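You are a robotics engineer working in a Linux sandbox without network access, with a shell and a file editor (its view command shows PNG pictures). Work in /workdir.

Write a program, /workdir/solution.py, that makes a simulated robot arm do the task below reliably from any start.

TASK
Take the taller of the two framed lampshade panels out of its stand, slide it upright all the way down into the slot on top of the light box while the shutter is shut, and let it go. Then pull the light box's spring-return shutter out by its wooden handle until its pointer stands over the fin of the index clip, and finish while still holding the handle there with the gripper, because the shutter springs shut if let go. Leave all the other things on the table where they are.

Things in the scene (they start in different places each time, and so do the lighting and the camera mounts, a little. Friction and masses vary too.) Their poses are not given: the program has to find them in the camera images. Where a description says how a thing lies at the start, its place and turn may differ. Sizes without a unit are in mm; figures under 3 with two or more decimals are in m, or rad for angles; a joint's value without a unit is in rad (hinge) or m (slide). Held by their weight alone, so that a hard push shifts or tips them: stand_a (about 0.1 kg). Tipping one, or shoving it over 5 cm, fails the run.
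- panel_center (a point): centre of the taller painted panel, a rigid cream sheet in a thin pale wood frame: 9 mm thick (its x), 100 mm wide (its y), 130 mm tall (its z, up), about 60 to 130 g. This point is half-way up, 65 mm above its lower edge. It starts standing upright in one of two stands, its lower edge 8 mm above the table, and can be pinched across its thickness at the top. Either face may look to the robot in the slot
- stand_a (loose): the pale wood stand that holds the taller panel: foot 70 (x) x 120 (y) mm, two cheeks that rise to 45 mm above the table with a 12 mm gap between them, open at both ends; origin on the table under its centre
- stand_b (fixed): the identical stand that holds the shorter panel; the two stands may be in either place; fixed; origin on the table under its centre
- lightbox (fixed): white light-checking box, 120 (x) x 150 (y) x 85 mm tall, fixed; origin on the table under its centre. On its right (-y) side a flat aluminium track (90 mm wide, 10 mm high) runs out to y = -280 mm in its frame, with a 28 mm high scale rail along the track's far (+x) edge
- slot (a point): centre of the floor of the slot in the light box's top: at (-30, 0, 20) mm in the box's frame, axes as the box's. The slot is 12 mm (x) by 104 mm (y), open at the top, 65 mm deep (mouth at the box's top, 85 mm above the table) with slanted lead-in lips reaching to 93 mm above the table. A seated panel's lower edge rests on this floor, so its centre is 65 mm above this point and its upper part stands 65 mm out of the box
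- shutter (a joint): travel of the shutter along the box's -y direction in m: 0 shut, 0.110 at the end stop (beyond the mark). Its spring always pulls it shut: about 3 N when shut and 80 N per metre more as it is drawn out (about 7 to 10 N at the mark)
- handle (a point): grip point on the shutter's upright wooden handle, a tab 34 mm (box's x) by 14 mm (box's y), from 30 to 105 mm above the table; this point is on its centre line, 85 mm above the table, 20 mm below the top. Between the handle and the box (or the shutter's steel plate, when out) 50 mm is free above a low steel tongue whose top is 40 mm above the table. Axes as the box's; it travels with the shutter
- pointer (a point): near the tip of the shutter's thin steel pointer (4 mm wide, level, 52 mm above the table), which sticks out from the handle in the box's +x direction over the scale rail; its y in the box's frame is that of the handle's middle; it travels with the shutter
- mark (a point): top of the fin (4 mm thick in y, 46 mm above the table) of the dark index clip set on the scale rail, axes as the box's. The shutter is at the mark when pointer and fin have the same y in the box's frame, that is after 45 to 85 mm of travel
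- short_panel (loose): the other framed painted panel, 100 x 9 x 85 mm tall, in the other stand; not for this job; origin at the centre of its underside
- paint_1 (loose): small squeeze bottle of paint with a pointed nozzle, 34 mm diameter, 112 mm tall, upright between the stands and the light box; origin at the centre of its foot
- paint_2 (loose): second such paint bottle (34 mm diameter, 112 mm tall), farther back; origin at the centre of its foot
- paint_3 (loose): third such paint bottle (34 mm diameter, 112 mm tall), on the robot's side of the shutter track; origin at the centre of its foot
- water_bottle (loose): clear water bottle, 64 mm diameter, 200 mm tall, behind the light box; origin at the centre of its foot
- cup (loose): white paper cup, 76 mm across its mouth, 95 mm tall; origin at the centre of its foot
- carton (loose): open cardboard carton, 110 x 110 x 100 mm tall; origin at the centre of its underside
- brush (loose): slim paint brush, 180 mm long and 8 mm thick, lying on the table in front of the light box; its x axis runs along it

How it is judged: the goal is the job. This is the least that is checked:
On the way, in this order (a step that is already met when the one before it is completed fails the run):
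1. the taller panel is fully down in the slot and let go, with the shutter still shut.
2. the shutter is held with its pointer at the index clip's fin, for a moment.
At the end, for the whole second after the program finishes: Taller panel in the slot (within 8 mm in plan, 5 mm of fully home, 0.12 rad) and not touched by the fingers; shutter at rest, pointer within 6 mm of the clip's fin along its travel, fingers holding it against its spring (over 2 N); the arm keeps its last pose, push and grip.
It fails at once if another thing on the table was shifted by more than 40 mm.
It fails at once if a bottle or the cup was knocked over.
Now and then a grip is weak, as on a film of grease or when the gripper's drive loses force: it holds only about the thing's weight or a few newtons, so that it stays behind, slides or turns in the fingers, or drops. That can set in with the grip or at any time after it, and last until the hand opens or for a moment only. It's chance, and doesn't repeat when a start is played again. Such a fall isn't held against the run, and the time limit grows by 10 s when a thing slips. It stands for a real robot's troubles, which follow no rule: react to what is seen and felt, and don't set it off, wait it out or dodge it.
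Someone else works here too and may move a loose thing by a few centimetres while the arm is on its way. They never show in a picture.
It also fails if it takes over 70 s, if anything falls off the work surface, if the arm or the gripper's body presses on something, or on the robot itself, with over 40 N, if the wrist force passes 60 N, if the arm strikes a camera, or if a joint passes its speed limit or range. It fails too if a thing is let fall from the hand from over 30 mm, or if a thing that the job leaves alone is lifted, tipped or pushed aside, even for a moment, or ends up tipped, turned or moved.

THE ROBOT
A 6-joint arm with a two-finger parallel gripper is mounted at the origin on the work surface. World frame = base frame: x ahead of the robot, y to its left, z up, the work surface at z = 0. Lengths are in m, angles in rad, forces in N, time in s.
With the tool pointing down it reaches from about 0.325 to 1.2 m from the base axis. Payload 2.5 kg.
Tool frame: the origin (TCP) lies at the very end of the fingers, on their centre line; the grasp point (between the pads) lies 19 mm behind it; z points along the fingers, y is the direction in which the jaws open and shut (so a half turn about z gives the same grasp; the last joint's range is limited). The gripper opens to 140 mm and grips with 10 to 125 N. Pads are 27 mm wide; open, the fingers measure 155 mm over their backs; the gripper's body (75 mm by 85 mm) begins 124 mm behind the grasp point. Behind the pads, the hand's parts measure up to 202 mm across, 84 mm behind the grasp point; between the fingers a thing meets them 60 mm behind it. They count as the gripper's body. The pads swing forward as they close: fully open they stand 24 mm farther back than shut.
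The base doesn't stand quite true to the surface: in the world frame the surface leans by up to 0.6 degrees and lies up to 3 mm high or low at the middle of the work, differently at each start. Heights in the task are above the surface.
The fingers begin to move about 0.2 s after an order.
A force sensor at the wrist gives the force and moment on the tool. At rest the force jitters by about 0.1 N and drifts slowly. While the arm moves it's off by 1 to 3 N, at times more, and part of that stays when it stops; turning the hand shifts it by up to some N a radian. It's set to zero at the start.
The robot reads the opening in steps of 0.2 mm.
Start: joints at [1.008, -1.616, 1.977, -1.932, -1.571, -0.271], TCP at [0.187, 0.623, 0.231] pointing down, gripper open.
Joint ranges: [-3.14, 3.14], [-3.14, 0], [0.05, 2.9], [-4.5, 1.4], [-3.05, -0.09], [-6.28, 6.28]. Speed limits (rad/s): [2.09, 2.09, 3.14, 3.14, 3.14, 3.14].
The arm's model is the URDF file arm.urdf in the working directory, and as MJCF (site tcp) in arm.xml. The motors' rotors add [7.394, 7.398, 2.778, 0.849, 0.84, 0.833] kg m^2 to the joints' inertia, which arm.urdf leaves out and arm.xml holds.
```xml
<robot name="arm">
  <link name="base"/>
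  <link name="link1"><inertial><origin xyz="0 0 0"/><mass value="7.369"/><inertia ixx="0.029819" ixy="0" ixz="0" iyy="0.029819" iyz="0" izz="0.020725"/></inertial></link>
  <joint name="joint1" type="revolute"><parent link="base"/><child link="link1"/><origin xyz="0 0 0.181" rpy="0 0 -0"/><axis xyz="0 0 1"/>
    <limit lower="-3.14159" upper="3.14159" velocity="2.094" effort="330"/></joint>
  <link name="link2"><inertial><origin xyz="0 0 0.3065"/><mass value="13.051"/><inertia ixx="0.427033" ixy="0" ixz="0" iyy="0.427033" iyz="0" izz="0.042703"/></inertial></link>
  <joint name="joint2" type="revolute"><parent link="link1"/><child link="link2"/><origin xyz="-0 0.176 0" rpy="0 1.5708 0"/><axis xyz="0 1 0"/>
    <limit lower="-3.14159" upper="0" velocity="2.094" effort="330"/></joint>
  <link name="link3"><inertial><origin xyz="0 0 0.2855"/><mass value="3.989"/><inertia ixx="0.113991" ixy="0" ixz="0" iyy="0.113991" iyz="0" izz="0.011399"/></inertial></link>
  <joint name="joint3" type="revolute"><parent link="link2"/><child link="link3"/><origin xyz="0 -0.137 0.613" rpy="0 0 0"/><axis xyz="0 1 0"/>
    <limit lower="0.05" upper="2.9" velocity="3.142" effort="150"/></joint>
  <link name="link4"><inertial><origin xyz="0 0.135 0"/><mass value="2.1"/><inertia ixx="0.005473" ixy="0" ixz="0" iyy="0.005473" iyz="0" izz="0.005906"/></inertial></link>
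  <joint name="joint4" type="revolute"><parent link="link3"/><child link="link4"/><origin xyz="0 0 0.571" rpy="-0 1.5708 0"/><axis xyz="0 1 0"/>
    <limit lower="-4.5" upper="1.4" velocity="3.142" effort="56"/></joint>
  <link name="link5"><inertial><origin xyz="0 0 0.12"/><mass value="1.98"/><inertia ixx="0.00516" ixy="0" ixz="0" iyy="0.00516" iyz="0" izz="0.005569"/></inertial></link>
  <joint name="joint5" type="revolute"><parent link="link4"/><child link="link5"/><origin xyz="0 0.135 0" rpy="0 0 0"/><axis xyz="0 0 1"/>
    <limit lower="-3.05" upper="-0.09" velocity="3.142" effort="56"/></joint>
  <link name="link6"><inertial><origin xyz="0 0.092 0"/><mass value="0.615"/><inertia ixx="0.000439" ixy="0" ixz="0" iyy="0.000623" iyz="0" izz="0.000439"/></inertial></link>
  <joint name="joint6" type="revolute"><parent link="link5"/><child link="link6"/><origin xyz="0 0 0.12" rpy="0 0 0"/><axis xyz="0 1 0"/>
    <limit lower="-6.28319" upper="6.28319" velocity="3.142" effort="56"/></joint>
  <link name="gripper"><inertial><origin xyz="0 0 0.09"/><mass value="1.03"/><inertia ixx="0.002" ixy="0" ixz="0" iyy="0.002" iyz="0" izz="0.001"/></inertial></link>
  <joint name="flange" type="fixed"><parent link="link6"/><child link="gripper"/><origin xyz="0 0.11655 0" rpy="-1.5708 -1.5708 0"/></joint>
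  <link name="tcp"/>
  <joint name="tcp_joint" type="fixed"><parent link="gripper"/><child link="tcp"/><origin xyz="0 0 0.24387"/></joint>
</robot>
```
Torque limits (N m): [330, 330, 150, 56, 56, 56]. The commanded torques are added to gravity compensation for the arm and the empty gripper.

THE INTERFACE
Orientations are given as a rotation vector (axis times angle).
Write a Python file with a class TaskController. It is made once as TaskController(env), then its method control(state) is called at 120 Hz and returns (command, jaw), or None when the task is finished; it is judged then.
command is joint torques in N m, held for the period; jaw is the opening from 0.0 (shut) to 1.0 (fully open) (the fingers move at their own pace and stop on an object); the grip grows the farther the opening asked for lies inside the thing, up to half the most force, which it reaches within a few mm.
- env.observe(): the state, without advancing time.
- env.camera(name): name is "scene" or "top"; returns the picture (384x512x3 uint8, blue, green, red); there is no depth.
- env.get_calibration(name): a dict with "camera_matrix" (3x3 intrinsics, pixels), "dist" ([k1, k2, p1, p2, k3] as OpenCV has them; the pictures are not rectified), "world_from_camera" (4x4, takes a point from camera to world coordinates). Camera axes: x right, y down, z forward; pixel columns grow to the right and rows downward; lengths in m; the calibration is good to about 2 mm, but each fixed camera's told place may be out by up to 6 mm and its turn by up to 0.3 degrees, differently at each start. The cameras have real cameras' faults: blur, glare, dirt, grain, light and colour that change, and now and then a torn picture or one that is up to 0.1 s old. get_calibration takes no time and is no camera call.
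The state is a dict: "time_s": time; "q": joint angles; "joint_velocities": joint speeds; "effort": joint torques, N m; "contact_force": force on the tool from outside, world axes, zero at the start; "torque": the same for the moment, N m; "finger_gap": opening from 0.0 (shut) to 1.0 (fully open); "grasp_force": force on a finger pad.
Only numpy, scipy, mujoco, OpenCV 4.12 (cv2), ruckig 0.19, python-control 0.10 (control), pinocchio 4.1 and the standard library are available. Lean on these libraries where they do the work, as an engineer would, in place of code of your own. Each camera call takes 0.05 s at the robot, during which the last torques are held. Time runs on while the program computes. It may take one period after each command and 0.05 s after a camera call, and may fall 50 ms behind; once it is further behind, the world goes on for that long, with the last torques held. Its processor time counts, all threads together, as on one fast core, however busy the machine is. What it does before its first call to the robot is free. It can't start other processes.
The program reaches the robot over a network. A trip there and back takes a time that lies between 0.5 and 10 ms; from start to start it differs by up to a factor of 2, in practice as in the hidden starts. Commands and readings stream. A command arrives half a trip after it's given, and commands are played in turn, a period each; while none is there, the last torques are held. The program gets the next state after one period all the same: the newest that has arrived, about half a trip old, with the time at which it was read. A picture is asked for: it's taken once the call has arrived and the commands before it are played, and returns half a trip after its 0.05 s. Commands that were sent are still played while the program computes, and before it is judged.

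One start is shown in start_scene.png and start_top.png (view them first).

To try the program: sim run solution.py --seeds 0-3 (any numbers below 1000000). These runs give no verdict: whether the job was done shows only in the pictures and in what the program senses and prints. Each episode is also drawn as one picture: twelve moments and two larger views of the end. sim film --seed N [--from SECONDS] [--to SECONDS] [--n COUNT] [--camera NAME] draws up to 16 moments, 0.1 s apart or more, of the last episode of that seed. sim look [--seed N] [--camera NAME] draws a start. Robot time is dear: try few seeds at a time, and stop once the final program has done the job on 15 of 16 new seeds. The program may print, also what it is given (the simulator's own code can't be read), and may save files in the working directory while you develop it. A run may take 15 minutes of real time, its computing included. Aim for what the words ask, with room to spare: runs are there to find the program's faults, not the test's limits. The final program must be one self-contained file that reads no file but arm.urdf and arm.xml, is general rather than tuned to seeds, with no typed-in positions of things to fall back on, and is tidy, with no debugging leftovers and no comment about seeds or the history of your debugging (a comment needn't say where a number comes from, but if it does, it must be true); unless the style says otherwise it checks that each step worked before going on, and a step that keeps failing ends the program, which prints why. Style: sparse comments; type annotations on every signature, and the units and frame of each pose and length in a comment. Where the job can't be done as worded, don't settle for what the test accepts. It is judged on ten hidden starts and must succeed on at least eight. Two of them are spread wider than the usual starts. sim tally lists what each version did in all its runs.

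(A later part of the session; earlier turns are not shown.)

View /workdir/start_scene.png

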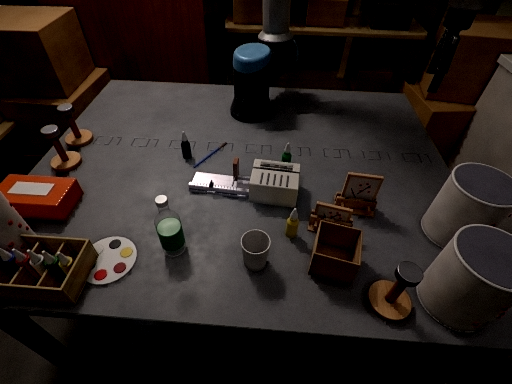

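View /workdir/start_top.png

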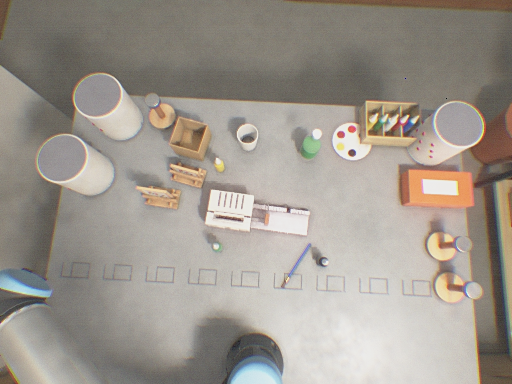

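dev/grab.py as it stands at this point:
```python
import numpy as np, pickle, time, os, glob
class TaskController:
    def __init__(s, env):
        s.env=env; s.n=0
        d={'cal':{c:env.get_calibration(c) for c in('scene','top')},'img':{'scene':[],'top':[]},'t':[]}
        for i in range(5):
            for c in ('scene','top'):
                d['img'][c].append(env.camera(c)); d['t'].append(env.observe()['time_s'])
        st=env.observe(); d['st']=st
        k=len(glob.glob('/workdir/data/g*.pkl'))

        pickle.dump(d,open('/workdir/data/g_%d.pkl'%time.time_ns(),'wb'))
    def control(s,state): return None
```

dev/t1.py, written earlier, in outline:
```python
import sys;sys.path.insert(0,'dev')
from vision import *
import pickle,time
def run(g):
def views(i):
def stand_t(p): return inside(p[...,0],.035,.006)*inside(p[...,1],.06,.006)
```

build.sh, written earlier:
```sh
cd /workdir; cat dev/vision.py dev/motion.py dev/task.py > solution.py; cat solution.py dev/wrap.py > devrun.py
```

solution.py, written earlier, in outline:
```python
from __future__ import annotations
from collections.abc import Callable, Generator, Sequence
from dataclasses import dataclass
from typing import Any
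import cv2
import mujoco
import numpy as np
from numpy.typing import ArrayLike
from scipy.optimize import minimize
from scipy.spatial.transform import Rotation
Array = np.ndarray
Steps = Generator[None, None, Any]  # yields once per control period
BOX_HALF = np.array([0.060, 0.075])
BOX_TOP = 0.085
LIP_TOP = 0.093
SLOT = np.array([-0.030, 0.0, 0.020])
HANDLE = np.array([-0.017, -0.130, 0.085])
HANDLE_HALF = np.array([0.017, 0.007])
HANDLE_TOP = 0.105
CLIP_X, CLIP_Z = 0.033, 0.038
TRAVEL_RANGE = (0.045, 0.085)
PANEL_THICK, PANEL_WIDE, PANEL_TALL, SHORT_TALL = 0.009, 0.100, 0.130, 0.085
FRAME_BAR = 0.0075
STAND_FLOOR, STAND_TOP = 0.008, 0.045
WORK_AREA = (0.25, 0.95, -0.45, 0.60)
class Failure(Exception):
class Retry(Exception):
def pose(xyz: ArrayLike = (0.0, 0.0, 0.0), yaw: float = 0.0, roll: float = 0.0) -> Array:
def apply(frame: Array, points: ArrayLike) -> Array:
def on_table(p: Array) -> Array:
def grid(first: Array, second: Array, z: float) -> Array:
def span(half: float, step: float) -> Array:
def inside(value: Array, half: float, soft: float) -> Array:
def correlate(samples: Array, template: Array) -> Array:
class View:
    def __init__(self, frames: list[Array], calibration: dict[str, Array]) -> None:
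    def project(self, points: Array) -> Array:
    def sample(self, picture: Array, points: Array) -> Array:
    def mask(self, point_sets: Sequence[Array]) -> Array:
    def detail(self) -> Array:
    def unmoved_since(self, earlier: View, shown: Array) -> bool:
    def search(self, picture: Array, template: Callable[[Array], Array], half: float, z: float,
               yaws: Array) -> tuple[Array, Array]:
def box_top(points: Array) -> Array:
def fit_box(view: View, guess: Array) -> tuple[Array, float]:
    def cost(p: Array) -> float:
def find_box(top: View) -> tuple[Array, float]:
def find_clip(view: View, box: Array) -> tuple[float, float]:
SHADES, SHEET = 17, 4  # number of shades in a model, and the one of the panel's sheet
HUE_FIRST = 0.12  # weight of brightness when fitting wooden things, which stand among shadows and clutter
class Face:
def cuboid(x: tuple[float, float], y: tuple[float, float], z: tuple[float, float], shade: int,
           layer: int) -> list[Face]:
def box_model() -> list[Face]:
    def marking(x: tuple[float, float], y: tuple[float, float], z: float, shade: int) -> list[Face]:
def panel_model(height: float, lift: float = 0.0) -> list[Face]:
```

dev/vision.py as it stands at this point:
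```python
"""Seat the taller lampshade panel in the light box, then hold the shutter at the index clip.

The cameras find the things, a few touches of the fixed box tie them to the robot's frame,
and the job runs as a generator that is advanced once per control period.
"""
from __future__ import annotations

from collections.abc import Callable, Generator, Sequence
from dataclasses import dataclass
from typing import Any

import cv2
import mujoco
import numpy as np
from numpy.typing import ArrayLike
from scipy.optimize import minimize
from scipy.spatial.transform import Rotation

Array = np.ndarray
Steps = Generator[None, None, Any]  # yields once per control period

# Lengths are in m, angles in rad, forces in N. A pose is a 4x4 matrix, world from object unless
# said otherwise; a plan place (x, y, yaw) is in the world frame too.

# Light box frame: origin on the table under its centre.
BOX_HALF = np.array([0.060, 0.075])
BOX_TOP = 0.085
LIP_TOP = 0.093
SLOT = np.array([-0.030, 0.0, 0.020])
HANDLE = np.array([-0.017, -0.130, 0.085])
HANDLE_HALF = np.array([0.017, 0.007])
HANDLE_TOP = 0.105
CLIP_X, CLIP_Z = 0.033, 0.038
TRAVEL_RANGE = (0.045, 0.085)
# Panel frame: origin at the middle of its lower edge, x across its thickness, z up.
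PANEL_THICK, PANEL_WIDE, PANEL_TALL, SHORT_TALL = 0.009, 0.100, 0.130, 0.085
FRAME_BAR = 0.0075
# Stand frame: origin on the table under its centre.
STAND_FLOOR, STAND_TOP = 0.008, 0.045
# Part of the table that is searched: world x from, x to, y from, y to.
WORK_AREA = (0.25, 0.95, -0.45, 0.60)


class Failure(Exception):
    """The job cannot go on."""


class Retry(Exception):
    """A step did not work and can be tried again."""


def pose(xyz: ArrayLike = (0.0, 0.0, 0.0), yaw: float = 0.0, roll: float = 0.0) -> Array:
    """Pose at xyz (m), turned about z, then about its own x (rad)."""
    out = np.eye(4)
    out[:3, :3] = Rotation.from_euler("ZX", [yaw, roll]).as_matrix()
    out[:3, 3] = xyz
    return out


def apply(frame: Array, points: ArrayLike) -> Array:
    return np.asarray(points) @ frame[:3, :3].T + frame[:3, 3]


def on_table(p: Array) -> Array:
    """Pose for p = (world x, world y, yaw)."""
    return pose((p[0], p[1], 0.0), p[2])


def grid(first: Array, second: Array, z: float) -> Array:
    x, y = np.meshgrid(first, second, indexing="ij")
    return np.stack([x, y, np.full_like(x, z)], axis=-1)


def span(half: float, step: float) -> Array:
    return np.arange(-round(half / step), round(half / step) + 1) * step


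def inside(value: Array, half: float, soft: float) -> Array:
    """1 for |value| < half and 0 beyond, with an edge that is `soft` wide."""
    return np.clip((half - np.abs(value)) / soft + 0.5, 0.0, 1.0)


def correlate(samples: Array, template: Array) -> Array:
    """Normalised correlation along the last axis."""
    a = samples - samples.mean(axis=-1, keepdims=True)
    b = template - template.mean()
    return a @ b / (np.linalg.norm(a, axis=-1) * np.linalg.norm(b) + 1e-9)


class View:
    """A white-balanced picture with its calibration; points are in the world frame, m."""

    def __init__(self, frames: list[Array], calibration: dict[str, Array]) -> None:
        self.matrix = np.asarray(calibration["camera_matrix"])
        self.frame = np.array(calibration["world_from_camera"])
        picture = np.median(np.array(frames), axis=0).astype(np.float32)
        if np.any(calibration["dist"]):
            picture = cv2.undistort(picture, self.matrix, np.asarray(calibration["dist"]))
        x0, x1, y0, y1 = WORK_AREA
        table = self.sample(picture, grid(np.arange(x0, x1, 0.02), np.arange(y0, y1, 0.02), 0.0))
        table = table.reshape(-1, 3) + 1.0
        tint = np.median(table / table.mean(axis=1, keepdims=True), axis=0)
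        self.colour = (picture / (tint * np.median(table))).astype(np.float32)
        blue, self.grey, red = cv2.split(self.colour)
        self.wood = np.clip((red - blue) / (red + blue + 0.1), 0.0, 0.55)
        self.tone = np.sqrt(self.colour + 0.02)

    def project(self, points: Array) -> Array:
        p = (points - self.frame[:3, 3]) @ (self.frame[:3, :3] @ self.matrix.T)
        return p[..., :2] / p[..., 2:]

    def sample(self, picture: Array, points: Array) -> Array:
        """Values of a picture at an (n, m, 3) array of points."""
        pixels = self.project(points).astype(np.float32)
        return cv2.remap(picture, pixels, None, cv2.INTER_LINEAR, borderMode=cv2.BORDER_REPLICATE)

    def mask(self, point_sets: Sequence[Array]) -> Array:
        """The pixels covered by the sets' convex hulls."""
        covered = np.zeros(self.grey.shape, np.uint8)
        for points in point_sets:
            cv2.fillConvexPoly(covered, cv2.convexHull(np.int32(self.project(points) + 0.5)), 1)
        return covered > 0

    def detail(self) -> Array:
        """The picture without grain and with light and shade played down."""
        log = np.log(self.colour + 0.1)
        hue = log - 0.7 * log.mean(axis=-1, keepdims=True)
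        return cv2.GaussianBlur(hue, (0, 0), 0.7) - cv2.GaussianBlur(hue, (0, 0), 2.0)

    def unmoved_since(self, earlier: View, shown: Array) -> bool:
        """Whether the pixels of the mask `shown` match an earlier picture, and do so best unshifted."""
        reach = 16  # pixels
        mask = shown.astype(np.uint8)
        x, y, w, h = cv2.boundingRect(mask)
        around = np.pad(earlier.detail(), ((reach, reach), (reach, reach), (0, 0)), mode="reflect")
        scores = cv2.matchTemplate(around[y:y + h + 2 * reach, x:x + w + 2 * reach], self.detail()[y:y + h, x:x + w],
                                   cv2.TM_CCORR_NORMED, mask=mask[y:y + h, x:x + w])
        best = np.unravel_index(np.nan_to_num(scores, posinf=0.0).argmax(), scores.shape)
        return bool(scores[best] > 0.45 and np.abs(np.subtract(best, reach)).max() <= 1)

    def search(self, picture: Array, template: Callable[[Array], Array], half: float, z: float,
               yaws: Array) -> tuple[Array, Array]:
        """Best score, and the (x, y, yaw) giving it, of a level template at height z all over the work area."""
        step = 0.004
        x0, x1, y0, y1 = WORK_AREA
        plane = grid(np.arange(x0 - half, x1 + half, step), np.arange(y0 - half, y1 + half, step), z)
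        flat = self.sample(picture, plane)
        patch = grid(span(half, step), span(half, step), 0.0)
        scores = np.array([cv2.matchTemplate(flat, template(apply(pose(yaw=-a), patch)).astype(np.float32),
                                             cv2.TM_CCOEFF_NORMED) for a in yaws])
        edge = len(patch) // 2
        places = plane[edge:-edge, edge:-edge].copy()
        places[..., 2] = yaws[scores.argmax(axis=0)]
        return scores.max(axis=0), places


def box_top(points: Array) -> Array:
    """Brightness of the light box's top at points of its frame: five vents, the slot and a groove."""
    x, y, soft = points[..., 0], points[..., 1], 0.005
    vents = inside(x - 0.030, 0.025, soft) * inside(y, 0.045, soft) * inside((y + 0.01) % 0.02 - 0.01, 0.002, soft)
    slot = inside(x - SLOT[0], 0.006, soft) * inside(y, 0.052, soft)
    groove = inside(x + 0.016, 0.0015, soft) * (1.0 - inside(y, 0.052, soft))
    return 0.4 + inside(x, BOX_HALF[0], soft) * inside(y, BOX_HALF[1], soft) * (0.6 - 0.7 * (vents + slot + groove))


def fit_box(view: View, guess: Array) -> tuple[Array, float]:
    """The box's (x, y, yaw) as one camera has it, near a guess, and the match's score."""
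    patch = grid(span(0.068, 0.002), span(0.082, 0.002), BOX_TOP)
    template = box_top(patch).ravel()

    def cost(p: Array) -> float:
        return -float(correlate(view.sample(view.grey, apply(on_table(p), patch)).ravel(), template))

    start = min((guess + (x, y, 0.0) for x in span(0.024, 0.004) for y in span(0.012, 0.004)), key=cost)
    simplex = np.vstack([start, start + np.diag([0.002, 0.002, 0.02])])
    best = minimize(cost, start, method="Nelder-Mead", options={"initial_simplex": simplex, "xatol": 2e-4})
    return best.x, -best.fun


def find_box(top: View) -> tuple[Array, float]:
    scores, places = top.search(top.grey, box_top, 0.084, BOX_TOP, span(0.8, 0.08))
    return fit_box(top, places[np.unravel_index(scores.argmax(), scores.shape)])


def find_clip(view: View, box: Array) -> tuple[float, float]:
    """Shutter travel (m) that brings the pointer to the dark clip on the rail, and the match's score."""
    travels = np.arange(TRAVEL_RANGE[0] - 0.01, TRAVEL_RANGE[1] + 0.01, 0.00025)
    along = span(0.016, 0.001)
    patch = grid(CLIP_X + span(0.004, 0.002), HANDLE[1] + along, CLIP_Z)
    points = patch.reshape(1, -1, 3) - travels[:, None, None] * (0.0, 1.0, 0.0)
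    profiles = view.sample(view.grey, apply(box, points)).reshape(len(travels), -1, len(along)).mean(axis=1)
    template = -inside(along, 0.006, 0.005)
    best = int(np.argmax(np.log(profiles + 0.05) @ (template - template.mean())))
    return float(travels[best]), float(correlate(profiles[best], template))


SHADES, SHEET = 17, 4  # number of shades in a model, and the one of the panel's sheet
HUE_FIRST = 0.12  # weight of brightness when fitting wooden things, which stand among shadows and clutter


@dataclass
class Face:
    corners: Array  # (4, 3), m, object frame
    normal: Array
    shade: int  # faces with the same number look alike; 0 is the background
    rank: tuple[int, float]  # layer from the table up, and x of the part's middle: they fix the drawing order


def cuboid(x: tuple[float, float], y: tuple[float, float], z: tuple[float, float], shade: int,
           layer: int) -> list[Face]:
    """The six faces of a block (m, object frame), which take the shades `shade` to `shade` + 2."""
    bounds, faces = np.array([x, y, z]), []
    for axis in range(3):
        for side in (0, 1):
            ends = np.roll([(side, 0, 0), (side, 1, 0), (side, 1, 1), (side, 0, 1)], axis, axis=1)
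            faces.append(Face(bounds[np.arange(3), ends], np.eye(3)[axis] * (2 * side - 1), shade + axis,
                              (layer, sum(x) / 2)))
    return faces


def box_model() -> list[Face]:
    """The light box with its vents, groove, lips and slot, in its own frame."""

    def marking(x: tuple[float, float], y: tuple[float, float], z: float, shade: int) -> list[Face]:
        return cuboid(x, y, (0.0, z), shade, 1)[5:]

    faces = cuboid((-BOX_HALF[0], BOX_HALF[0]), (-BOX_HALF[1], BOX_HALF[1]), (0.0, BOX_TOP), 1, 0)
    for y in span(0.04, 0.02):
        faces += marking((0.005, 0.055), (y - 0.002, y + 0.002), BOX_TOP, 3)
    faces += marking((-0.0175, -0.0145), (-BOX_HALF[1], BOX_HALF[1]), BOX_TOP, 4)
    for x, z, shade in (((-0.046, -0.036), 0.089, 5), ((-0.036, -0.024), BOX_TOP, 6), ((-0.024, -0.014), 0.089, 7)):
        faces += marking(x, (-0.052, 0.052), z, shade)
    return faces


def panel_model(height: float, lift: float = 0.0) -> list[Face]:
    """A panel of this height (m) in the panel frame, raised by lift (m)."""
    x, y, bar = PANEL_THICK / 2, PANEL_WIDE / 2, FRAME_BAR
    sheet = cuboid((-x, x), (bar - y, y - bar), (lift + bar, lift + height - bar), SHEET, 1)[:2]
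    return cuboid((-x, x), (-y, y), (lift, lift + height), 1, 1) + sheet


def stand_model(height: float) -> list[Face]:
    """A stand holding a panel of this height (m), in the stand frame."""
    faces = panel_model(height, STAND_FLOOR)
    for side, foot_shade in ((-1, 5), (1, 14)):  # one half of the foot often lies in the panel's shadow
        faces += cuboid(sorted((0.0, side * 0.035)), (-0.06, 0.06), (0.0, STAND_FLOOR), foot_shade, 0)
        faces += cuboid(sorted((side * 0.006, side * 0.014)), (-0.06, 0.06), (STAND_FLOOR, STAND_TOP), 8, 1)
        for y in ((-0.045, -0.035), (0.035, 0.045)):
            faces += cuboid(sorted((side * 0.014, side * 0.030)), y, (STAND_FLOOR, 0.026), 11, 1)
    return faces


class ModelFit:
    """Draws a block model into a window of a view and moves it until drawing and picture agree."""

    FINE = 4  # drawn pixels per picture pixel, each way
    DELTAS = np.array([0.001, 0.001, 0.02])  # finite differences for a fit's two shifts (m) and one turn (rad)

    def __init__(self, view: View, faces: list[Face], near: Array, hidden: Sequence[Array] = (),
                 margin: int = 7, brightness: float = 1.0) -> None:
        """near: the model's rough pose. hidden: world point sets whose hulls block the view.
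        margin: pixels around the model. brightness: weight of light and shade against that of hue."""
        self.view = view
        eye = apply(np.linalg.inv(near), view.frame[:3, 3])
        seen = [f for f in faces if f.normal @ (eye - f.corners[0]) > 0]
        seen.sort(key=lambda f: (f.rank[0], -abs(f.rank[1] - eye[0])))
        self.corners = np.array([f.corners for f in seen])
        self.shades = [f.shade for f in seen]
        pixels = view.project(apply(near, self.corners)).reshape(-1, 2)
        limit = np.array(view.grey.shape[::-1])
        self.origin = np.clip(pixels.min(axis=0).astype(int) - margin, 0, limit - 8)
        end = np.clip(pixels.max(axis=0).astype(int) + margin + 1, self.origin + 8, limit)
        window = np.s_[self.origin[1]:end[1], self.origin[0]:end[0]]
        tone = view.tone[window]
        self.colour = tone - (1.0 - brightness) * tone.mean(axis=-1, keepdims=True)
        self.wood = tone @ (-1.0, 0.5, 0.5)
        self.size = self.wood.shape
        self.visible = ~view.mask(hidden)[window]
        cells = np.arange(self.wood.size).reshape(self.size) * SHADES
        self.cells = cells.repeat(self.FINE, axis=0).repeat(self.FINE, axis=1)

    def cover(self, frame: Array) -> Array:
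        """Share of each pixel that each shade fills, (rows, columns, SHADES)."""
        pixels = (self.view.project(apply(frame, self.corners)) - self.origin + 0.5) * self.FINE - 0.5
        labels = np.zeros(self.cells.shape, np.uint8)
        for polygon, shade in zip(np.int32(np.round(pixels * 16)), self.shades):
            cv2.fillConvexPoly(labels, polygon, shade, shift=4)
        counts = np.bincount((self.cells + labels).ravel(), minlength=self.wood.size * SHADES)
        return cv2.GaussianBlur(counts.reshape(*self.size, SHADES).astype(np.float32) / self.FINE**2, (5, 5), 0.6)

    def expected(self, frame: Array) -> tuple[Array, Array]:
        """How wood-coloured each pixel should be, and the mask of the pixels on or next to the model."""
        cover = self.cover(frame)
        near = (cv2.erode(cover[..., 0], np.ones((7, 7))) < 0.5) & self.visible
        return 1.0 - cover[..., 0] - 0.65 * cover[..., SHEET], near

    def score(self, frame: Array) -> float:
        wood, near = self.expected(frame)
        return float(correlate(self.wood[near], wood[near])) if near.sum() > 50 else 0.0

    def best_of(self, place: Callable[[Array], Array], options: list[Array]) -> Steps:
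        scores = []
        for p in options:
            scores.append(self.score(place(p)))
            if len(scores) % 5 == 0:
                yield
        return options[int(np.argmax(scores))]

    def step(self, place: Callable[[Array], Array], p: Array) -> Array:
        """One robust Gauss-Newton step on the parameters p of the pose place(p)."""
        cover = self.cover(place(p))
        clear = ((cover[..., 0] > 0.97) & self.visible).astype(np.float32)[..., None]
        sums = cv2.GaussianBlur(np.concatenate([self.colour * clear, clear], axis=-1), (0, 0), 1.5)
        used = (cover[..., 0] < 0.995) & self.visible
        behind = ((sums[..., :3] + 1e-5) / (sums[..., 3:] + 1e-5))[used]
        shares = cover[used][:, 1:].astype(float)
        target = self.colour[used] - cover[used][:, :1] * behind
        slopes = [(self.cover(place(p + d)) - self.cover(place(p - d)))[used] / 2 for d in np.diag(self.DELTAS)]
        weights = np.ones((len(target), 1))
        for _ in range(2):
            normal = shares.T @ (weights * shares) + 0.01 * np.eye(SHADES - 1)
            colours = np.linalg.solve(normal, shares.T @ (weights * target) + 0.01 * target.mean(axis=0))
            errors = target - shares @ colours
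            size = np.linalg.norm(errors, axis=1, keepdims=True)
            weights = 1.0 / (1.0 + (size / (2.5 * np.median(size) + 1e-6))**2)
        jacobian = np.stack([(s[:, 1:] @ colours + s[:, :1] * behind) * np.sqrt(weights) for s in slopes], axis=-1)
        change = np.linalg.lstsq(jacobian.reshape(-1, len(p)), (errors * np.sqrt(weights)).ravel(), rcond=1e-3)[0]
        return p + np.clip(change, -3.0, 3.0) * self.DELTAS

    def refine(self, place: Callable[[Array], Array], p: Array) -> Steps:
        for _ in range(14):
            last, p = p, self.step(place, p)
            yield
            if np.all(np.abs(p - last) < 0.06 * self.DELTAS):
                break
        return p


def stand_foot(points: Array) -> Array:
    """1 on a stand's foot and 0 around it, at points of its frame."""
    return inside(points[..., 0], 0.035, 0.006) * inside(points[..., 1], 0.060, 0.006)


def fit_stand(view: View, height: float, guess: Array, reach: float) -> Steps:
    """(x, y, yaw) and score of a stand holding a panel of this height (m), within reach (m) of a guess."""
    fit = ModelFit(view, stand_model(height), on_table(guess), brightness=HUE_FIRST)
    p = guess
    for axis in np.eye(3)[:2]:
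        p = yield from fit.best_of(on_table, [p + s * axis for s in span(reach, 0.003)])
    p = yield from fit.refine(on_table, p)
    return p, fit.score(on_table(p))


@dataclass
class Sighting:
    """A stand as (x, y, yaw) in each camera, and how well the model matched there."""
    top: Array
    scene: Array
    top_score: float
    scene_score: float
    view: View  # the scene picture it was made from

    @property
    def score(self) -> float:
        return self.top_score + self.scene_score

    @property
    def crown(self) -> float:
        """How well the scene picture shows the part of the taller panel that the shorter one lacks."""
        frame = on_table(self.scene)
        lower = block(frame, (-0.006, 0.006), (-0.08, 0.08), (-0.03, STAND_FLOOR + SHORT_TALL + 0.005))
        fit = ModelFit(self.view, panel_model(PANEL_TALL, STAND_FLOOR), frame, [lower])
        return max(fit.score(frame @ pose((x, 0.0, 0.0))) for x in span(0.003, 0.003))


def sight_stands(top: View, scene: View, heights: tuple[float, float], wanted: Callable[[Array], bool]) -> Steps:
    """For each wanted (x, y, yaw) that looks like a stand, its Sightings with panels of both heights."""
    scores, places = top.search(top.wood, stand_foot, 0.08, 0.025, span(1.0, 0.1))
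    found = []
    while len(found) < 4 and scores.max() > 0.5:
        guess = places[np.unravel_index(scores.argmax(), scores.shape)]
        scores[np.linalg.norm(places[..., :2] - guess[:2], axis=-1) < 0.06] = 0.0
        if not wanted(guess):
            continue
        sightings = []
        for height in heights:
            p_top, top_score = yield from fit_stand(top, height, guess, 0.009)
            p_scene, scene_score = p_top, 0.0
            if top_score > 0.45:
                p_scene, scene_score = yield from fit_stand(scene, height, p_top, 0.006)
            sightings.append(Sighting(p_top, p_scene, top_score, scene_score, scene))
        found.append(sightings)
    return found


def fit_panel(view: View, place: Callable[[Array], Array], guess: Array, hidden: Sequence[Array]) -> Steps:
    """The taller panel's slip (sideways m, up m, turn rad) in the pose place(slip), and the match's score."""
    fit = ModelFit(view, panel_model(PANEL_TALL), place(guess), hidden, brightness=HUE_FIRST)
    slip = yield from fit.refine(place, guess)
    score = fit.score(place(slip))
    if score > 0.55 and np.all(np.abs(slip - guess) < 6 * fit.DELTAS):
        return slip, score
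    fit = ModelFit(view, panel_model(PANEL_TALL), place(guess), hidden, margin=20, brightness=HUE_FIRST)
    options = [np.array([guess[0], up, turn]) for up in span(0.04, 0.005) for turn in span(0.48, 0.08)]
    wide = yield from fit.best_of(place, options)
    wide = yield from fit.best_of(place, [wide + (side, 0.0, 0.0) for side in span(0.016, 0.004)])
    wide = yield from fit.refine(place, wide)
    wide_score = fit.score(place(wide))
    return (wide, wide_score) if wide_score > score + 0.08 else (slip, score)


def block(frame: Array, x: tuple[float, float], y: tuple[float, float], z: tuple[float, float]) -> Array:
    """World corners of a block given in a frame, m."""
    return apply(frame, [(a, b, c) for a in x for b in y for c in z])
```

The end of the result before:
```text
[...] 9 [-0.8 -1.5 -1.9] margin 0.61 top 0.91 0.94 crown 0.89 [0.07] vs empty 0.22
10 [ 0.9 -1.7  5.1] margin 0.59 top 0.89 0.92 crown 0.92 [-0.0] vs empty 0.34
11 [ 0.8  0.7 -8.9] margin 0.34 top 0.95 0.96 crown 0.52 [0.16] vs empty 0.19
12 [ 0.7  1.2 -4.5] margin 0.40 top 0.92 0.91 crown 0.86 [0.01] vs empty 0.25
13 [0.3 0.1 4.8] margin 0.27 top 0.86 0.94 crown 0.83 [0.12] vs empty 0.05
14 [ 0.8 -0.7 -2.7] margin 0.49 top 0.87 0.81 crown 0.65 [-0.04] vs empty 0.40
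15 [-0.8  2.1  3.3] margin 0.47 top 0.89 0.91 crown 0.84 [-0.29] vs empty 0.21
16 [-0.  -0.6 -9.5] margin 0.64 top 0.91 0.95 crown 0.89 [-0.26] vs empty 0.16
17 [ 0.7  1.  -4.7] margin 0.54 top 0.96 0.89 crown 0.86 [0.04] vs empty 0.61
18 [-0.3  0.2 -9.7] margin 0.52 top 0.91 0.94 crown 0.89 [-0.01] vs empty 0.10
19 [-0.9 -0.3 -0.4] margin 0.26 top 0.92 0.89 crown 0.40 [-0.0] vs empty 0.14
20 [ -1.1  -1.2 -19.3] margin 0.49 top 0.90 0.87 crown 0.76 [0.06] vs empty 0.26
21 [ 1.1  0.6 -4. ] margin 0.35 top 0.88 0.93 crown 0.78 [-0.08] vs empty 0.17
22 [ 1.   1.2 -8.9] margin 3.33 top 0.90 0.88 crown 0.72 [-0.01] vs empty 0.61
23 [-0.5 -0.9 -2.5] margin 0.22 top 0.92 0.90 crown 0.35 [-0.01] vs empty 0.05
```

```bash
cd /workdir; sim run solution.py --seeds 1001,2013 | grep -v -e printed -e 'box ' -e drawn | sed 's/peaks.*limit)://'; sim tally | tail -1
```

```text
seed 1001: ran (37.93 s, 0.11 s of it while the program computed)
   {'wrist_N': 11.26, 'joint_speed': 0.69}
     31.6 s  the panel is seated and let go
     36.6 s  holding the shutter +0.1 mm from the mark as seen, against 9.5 N
seed 2013: ran (36.83 s, 0.07 s of it while the program computed)
   {'wrist_N': 11.33, 'joint_speed': 0.71}
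     30.8 s  the panel is seated and let go
     35.5 s  holding the shutter +0.1 mm from the mark as seen, against 8.3 N
2 run
version 17, solution.py as it stands: 2 runs, on seeds 1001,2013; peak wrist force 11 N, highest fall 0 mm, largest shift of a thing to be left alone 1 mm
```

```bash
cd /workdir; for r in 3000-3007 3008-3015; do sim run solution.py --seeds $r | grep -v -e printed -e 'box ' -e drawn | sed 's/peaks.*limit)://'; done; sim tally | tail -1; python - <<'E'
import cv2,glob,numpy as np
T=[]
for s in range(3000,3016):
    im=cv2.imread(glob.glob(f'pics/film_*_{s}.png')[0]);a=im[790:1040,740:1070];a=cv2.resize(a,None,fx=1.5,fy=1.5,interpolation=cv2.INTER_CUBIC);cv2.putText(a,str(s),(3,16),0,.6,(0,255,255));T.append(a)
cv2.imwrite('y.png',np.vstack([np.hstack(T[i:i+4]) for i in range(0,16,4)]))
E
```

View /workdir/y.png

```text
seed 3000: ran (36.84 s, 0.08 s of it while the program computed)
   {'wrist_N': 12.07, 'joint_speed': 0.72}
     30.4 s  the panel is seated and let go
     35.5 s  holding the shutter +0.1 mm from the mark as seen, against 9.6 N
seed 3001: ran (35.78 s, 0.09 s of it while the program computed)
   {'wrist_N': 9.74, 'joint_speed': 0.69}
     29.8 s  the panel is seated and let go
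     34.5 s  holding the shutter +0.2 mm from the mark as seen, against 8.3 N
seed 3002: ran (36.41 s, 0.09 s of it while the program computed)
   {'wrist_N': 11.95, 'joint_speed': 0.72}
     30.7 s  the panel is seated and let go
     35.1 s  holding the shutter +0.1 mm from the mark as seen, against 6.9 N
seed 3003: ran (37.56 s, 0.09 s of it while the program computed)
   {'wrist_N': 13.26, 'joint_speed': 0.8}
     31.0 s  the panel is seated and let go
     36.2 s  holding the shutter +0.1 mm from the mark as seen, against 9.2 N
seed 3004: ran (36.58 s, 0.05 s of it while the program computed)
   {'wrist_N': 12.38, 'joint_speed': 0.72}
     30.2 s  the panel is seated and let go
     35.3 s  holding the shutter +0.2 mm from the mark as seen, against 9.6 N
seed 3005: ran (41.18 s, 0.12 s of it while the program computed)
   {'wrist_N': 10.18, 'joint_speed': 0.69}
     21.2 s  poor grip on the panel (22 N, slid 2 mm): gripping again
     35.4 s  the panel is seated and let go
     39.9 s  holding the shutter +0.2 mm from the mark as seen, against 7.6 N
seed 3006: ran (37.33 s, 0.1 s of it while the program computed)
   {'wrist_N': 10.77, 'joint_speed': 0.71}
     31.2 s  the panel is seated and let go
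     36.0 s  holding the shutter +0.1 mm from the mark as seen, against 8.6 N
seed 3007: ran (39.68 s, 0.24 s of it while the program computed)
   {'wrist_N': 11.33, 'joint_speed': 0.69}
      2.1 s  finding the things: two stands with panels are not in the picture
      4.2 s  finding the things: two stands with panels are not in the picture
     33.8 s  the panel is seated and let go
     38.4 s  holding the shutter +0.2 mm from the mark as seen, against 7.8 N
8 run
seed 3008: ran (36.78 s, 0.08 s of it while the program computed)
   {'wrist_N': 11.51, 'joint_speed': 0.74}
     30.9 s  the panel is seated and let go
     35.5 s  holding the shutter +0.1 mm from the mark as seen, against 7.6 N
seed 3009: ran (36.69 s, 0.07 s of it while the program computed)
   {'wrist_N': 10.8, 'joint_speed': 0.7}
     31.0 s  the panel is seated and let go
     35.4 s  holding the shutter +0.2 mm from the mark as seen, against 7.3 N
seed 3010: ran (37.65 s, 0.09 s of it while the program computed)
   {'wrist_N': 13.33, 'joint_speed': 0.7}
     30.5 s  the panel is seated and let go
     36.3 s  holding the shutter +0.1 mm from the mark as seen, against 8.9 N
seed 3011: ran (39.4 s, 0.12 s of it while the program computed)
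   {'wrist_N': 12.96, 'joint_speed': 0.74}
     27.6 s  the held panel cannot be made out: going on by feel
     32.9 s  the panel is seated and let go
     38.1 s  holding the shutter +0.1 mm from the mark as seen, against 10.5 N
seed 3012: ran (36.59 s, 0.07 s of it while the program computed)
   {'wrist_N': 11.39, 'joint_speed': 0.66}
     30.6 s  the panel is seated and let go
     35.3 s  holding the shutter +0.2 mm from the mark as seen, against 7.8 N
seed 3013: ran (37.92 s, 0.11 s of it while the program computed)
   {'wrist_N': 11.81, 'joint_speed': 0.74}
     31.6 s  the panel is seated and let go
     36.6 s  holding the shutter +0.1 mm from the mark as seen, against 9.2 N
seed 3014: ran (36.22 s, 0.17 s of it while the program computed)
   {'wrist_N': 11.39, 'joint_speed': 0.75}
     30.5 s  the panel is seated and let go
     34.9 s  holding the shutter +0.1 mm from the mark as seen, against 7.5 N
seed 3015: ran (36.96 s, 0.12 s of it while the program computed)
   {'wrist_N': 10.74, 'joint_speed': 0.76}
     31.2 s  the panel is seated and let go
     35.6 s  holding the shutter +0.1 mm from the mark as seen, against 7.4 N
8 run
version 17, solution.py as it stands: 18 runs, on seeds 1001,2013,3000-3015; peak wrist force 13 N, highest fall 0 mm, largest shift of a thing to be left alone 3 mm
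```

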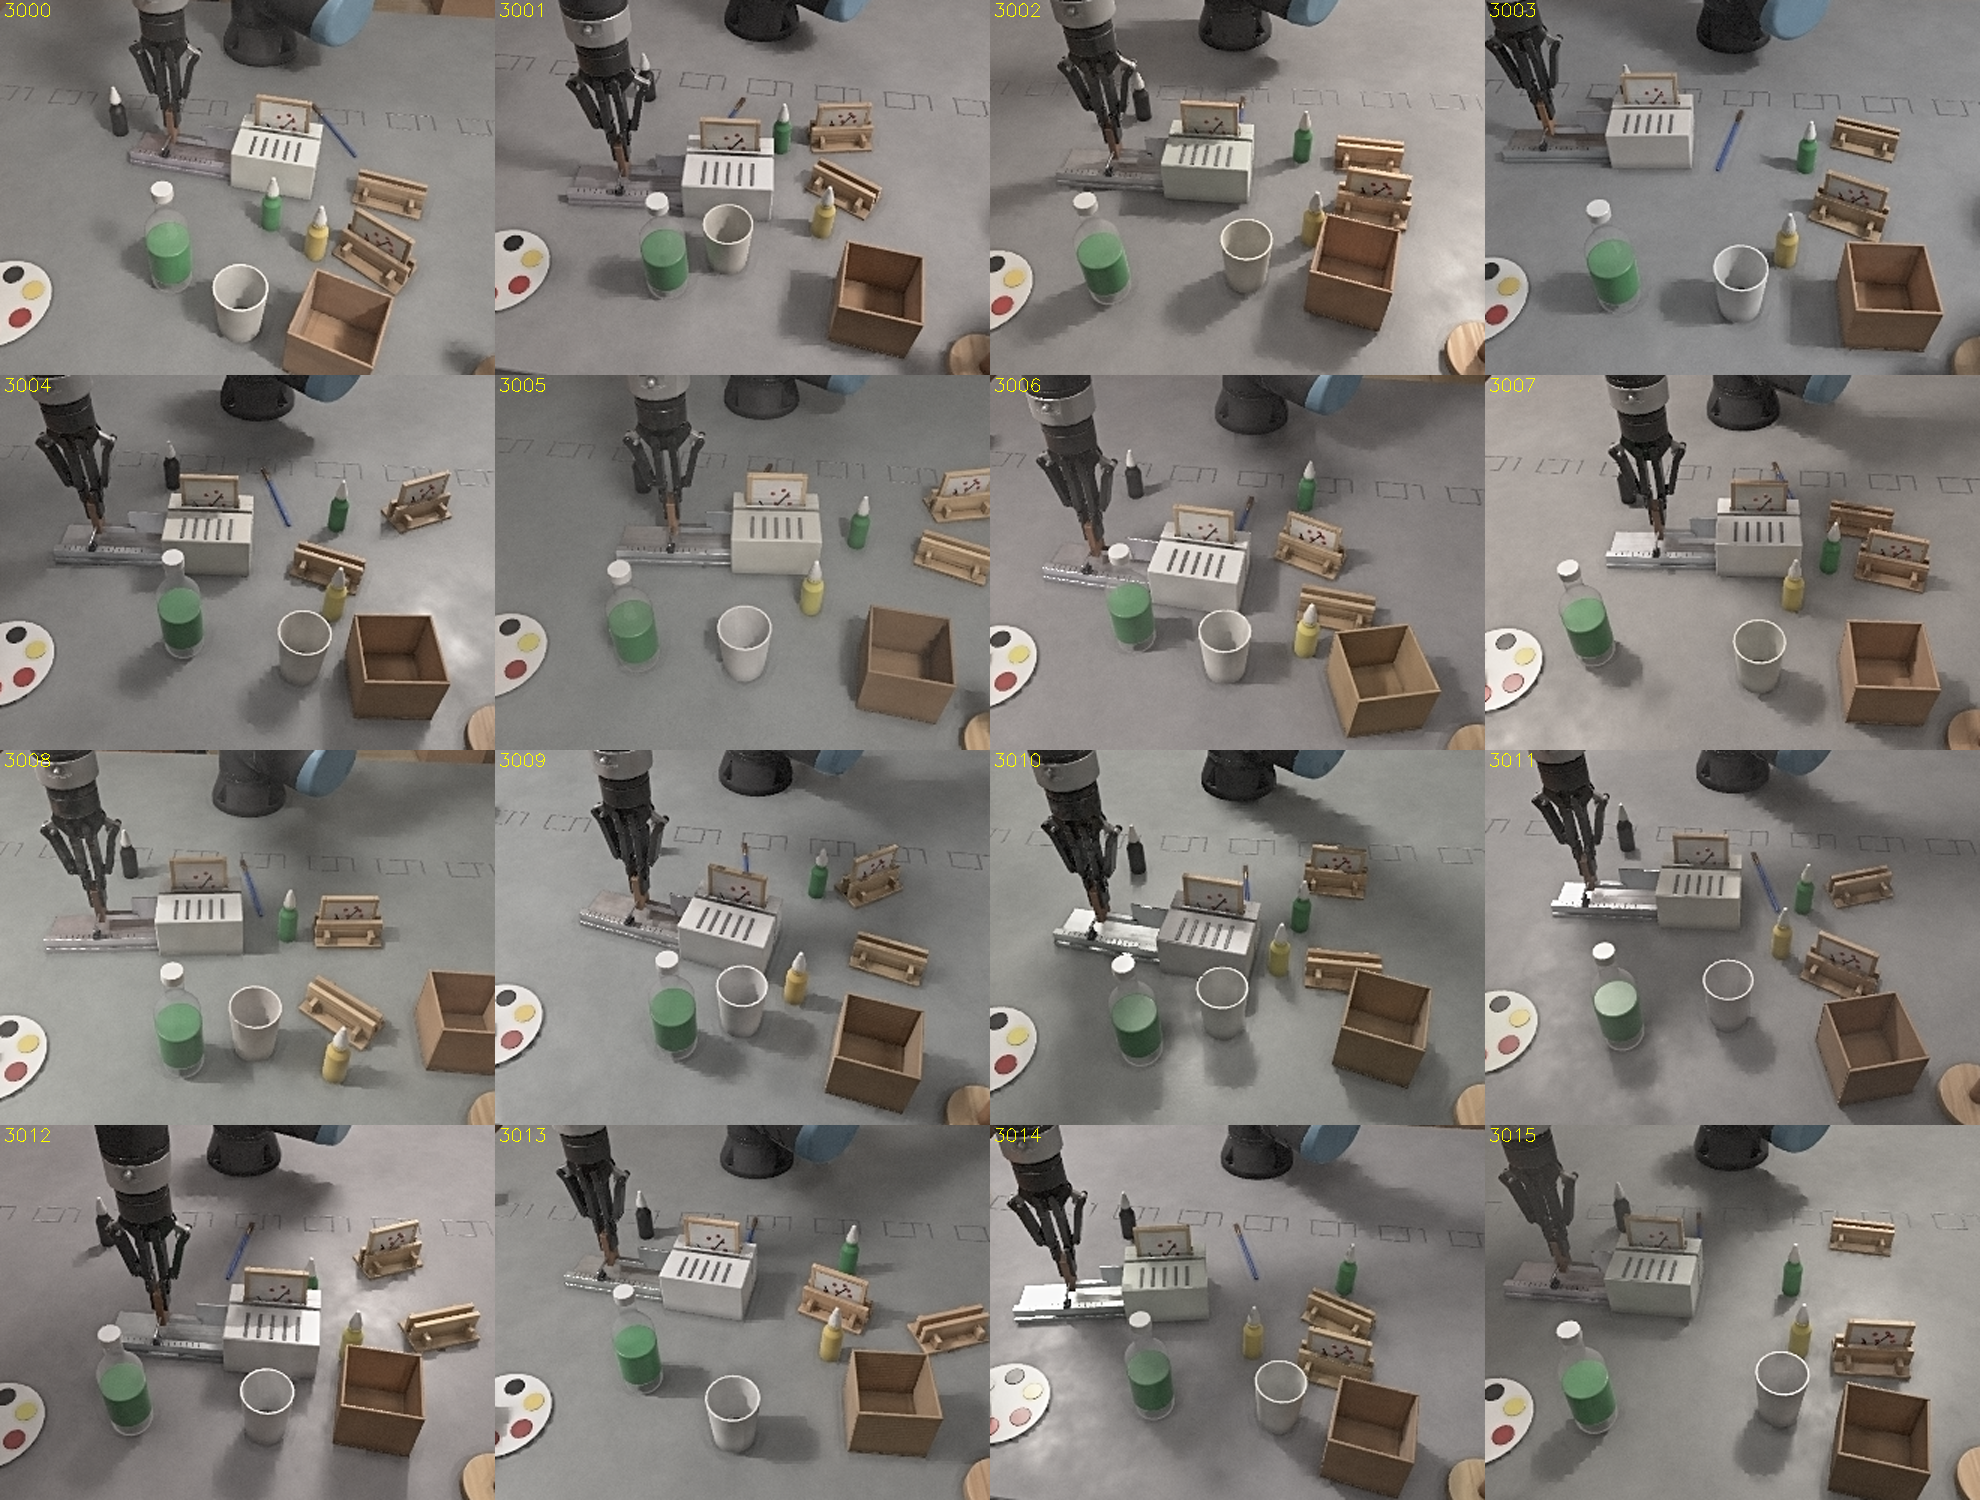

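```bash
cd /workdir; for p in 3007:28 3011:29; do sim run dev/grab.py --seeds ${p%:*} >/dev/null; mv data/g_*.pkl data/s${p#*:}.pkl; done; cat > dev/t12.py <<'E'
import sys;sys.path[:0]=['.','dev']
from solution import *
from t1 import run,views
np.set_printoptions(precision=3,suppress=True)
o=[]
for i in(28,29):
    top,sc=views(i);b,_=find_box(top);b2=fit_box(sc,b)[0];sc.frame=shifted(sc.frame,(*(b-b2)[:2],0));print(b,b2)
    for a,c in run(sight_stands(top,sc,(.13,.085),lambda _:True)): print(a.top,np.array([a.top_score,a.scene_score,a.crown,c.top_score,c.scene_score]))
    w=np.s_[100:280,120:360];o.append(np.hstack([(top.tone[w]*160).clip(0,255),np.dstack([top.wood[w]*900]*3).clip(0,255),(sc.tone[120:300,190:430]*160).clip(0,255)]))
cv2.imwrite('y.png',cv2.resize(np.vstack(o).astype(np.uint8),None,fx=2.7,fy=2.7,interpolation=cv2.INTER_CUBIC))
E
python dev/t12.py
```

View /workdir/y.png

```text
[0.513 0.069 0.071] [0.506 0.072 0.061]
[ 0.581 -0.335 -0.671] [-0.016  0.    -0.002  0.041  0.   ]
[ 0.618 -0.304  0.595] [0.003 0.    0.002 0.08  0.   ]
[ 0.541  0.309 -0.209] [0.832 0.47  0.021 0.896 0.639]
[ 0.421  0.264 -0.17 ] [0.886 0.729 0.846 0.882 0.624]
[ 0.492 -0.031  0.019] [ 0.49  -0.024  0.015]
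[ 0.649  0.222 -0.455] [0.865 0.522 0.037 0.952 0.763]
[0.428 0.277 0.348] [0.952 0.859 0.859 0.854 0.804]
[ 0.852  0.401 -1.013] [ 0.528  0.406 -0.072  0.528  0.468]
[0.793 0.243 0.233] [0.653 0.454 0.167 0.626 0.525]
```

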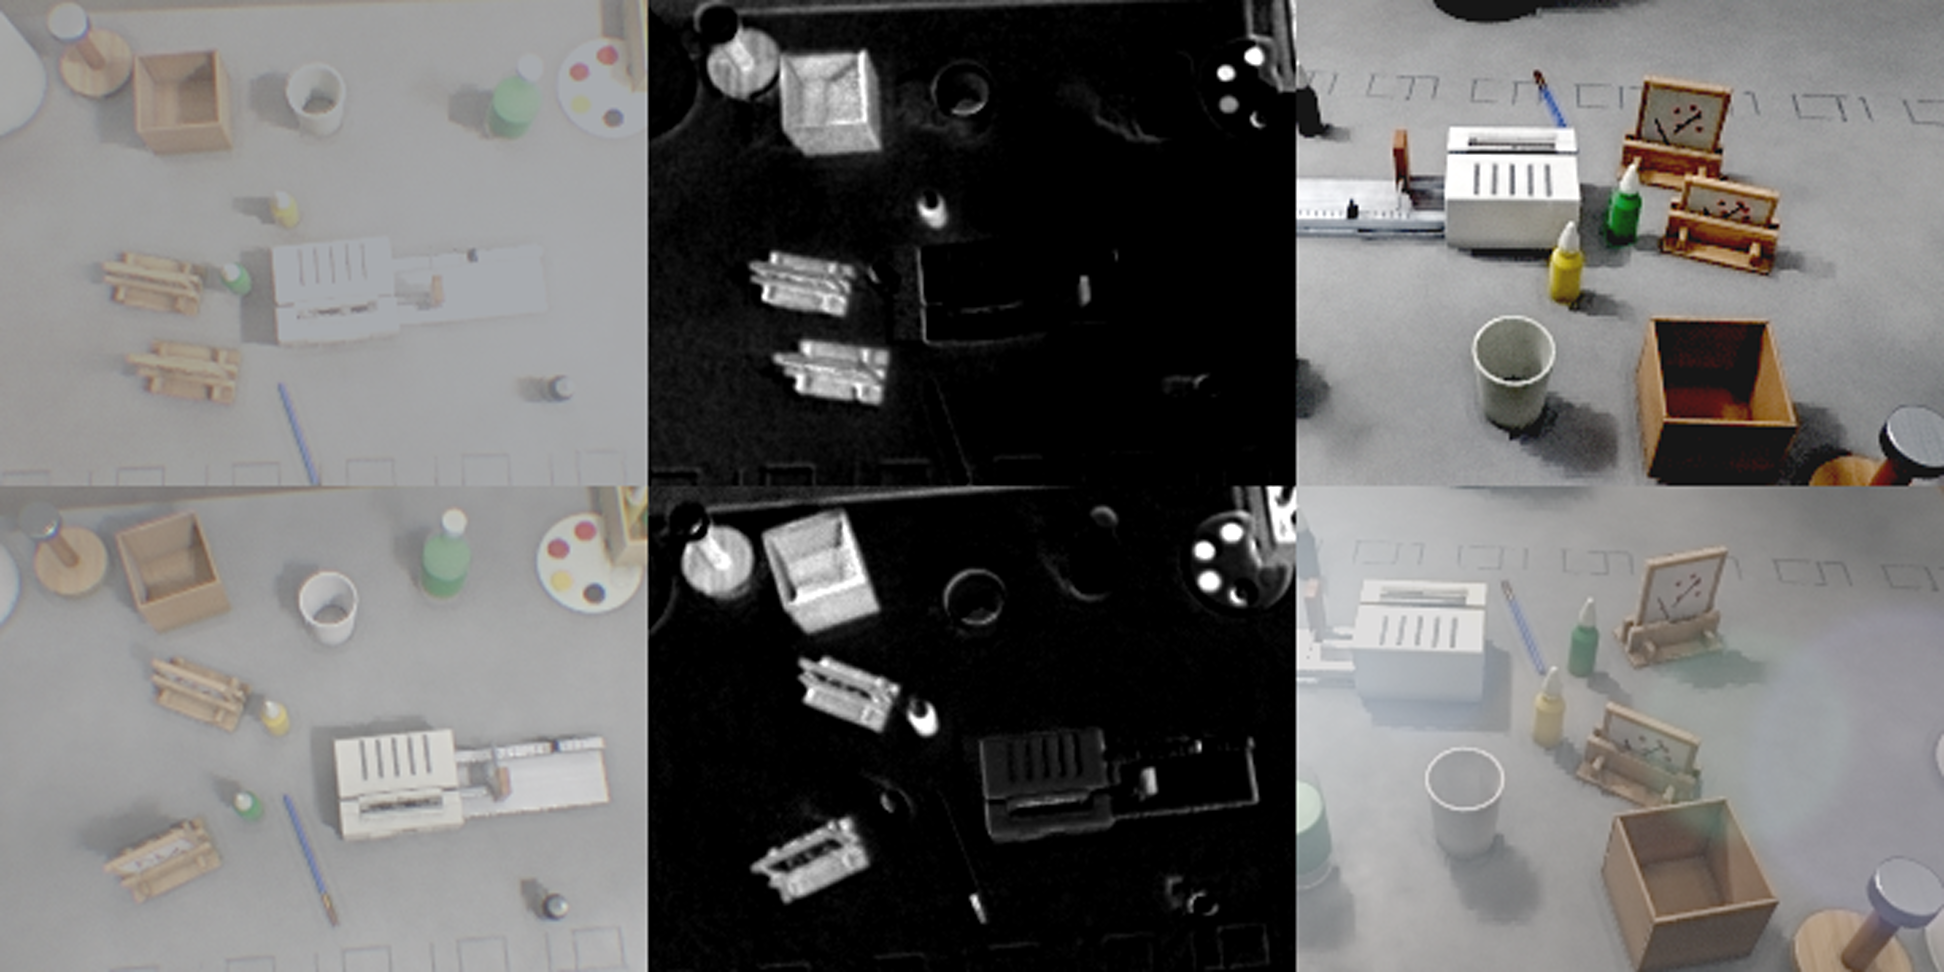

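```bash
cd /workdir; python - <<'E'
s=open('dev/vision.py').read()
s=s.replace("""        flat = self.sample(picture, plane)
""","""        flat = self.sample(picture, plane)
        flat[::2, ::2] += 0.01  # correlation is undefined on a perfectly even area
""")
open('dev/vision.py','w').write(s)
E
sh dev/build.sh; python dev/t12.py | head -5; cat devrun.py - > t.py <<'E'
_T=TaskController
_fb,_fc=find_box,find_clip
S=[]
def find_box(v): r=_fb(v);S.append(r[1]);return r
def find_clip(*a): r=_fc(*a);S.append(r[1]);return r
class TaskController(_T):
    def touch_box(s):
        k=s.stand;print('RES box,clip',np.round(S,2),'stand %.2f %.2f crown %.2f'%(k.top_score,k.scene_score,k.crown),((k.scene-k.top)*1e3).round(0),'travel %.1f'%(s.travel*1e3))
        raise Failure('enough');yield
E
sim run t.py --seeds 3007,4000-4029 | grep -e RES -e finding -e Error
```

```text
[0.513 0.069 0.071] [0.506 0.072 0.061]
[ 0.541  0.309 -0.209] [0.832 0.47  0.021 0.896 0.639]
[ 0.421  0.264 -0.17 ] [0.886 0.729 0.846 0.882 0.624]
[ 0.854  0.387 -0.099] [ 0.388  0.    -0.257  0.442  0.   ]
[ 0.819  0.286 -0.026] [0.324 0.    0.066 0.412 0.   ]
    RES box,clip [0.73 0.99] stand 0.89 0.57 crown 0.80 [1. 2. 1.] travel 54.5
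    RES box,clip [0.88 0.96] stand 0.87 0.79 crown 0.92 [  3.  -0. -21.] travel 73.8
    RES box,clip [0.89 0.93] stand 0.94 0.74 crown 0.51 [-4. -0. 18.] travel 61.3
    RES box,clip [0.79 0.99] stand 0.93 0.76 crown 0.42 [-2. -1. 33.] travel 74.0
    RES box,clip [0.88 0.96] stand 0.95 0.67 crown 0.05 [-11.  -4.  -5.] travel 63.8
    RES box,clip [0.88 0.98] stand 0.92 0.86 crown 0.94 [  1.   0. -28.] travel 64.5
    RES box,clip [0.86 0.94] stand 0.93 0.81 crown 0.91 [-1.  3. 17.] travel 71.0
    RES box,clip [0.78 0.89] stand 0.86 0.71 crown 0.74 [ -1.   4. -43.] travel 71.5
    RES box,clip [0.89 0.93] stand 0.89 0.73 crown 0.83 [-3.  3. 17.] travel 70.8
    RES box,clip [0.87 0.94] stand 0.95 0.73 crown 0.89 [ 1. -3.  3.] travel 80.5
    RES box,clip [0.86 0.97] stand 0.88 0.82 crown 0.50 [ 1. -5. 26.] travel 55.5
    RES box,clip [0.85 0.93] stand 0.92 0.07 crown 0.08 [  1.  -2. -11.] travel 53.8
    RES box,clip [0.88 0.99] stand 0.94 0.80 crown 0.85 [-2. -4.  5.] travel 81.5
    RES box,clip [0.81 0.99] stand 0.84 0.90 crown 0.92 [ 2. -0.  8.] travel 52.8
    RES box,clip [0.83 0.88] stand 0.89 0.56 crown 0.21 [-2.  1. 20.] travel 81.3
    RES box,clip [0.86 0.99] stand 0.96 0.86 crown 0.66 [ 3.  1. -4.] travel 75.0
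    RES box,clip [0.92 0.84] stand 0.89 0.73 crown 0.52 [-1.  4. 11.] travel 75.5
    RES box,clip [0.85 0.87] stand 0.79 0.90 crown 0.96 [ 1. -0. 15.] travel 52.3
    RES box,clip [0.92 0.93] stand 0.93 0.73 crown 0.87 [-5.  0. 20.] travel 66.8
    RES box,clip [0.89 0.95] stand 0.94 0.78 crown 0.95 [-8. -0. 21.] travel 68.3
    RES box,clip [0.91 0.94] stand 0.89 0.82 crown 0.87 [ 3. -3. -0.] travel 67.3
    RES box,clip [0.88 0.98] stand 0.93 0.87 crown 0.87 [ 1. -2. 28.] travel 55.5
    RES box,clip [0.88 0.93] stand 0.83 0.74 crown 0.38 [3. 2. 7.] travel 52.3
    RES box,clip [0.84 0.96] stand 0.90 0.92 crown 0.83 [ 3. -2. -0.] travel 82.0
    RES box,clip [0.89 0.86] stand 0.92 0.77 crown 0.82 [ 4.  1. 32.] travel 60.5
    RES box,clip [0.92 0.96] stand 0.83 0.56 crown 0.85 [ 10.   1. -18.] travel 79.3
    RES box,clip [0.74 1.  ] stand 0.93 0.90 crown 0.94 [  1.   1. -11.] travel 49.0
    RES box,clip [0.84 0.98] stand 0.90 0.88 crown 0.89 [ 2. -1. 17.] travel 66.8
    RES box,clip [0.84 0.98] stand 0.94 0.55 crown 0.22 [2. 3. 5.] travel 70.5
    RES box,clip [0.87 0.95] stand 0.95 0.81 crown 0.70 [ 1. -0. -2.] travel 80.0
    RES box,clip [0.84 1.  ] stand 0.86 0.83 crown 0.90 [-3. -1. 25.] travel 63.0
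```

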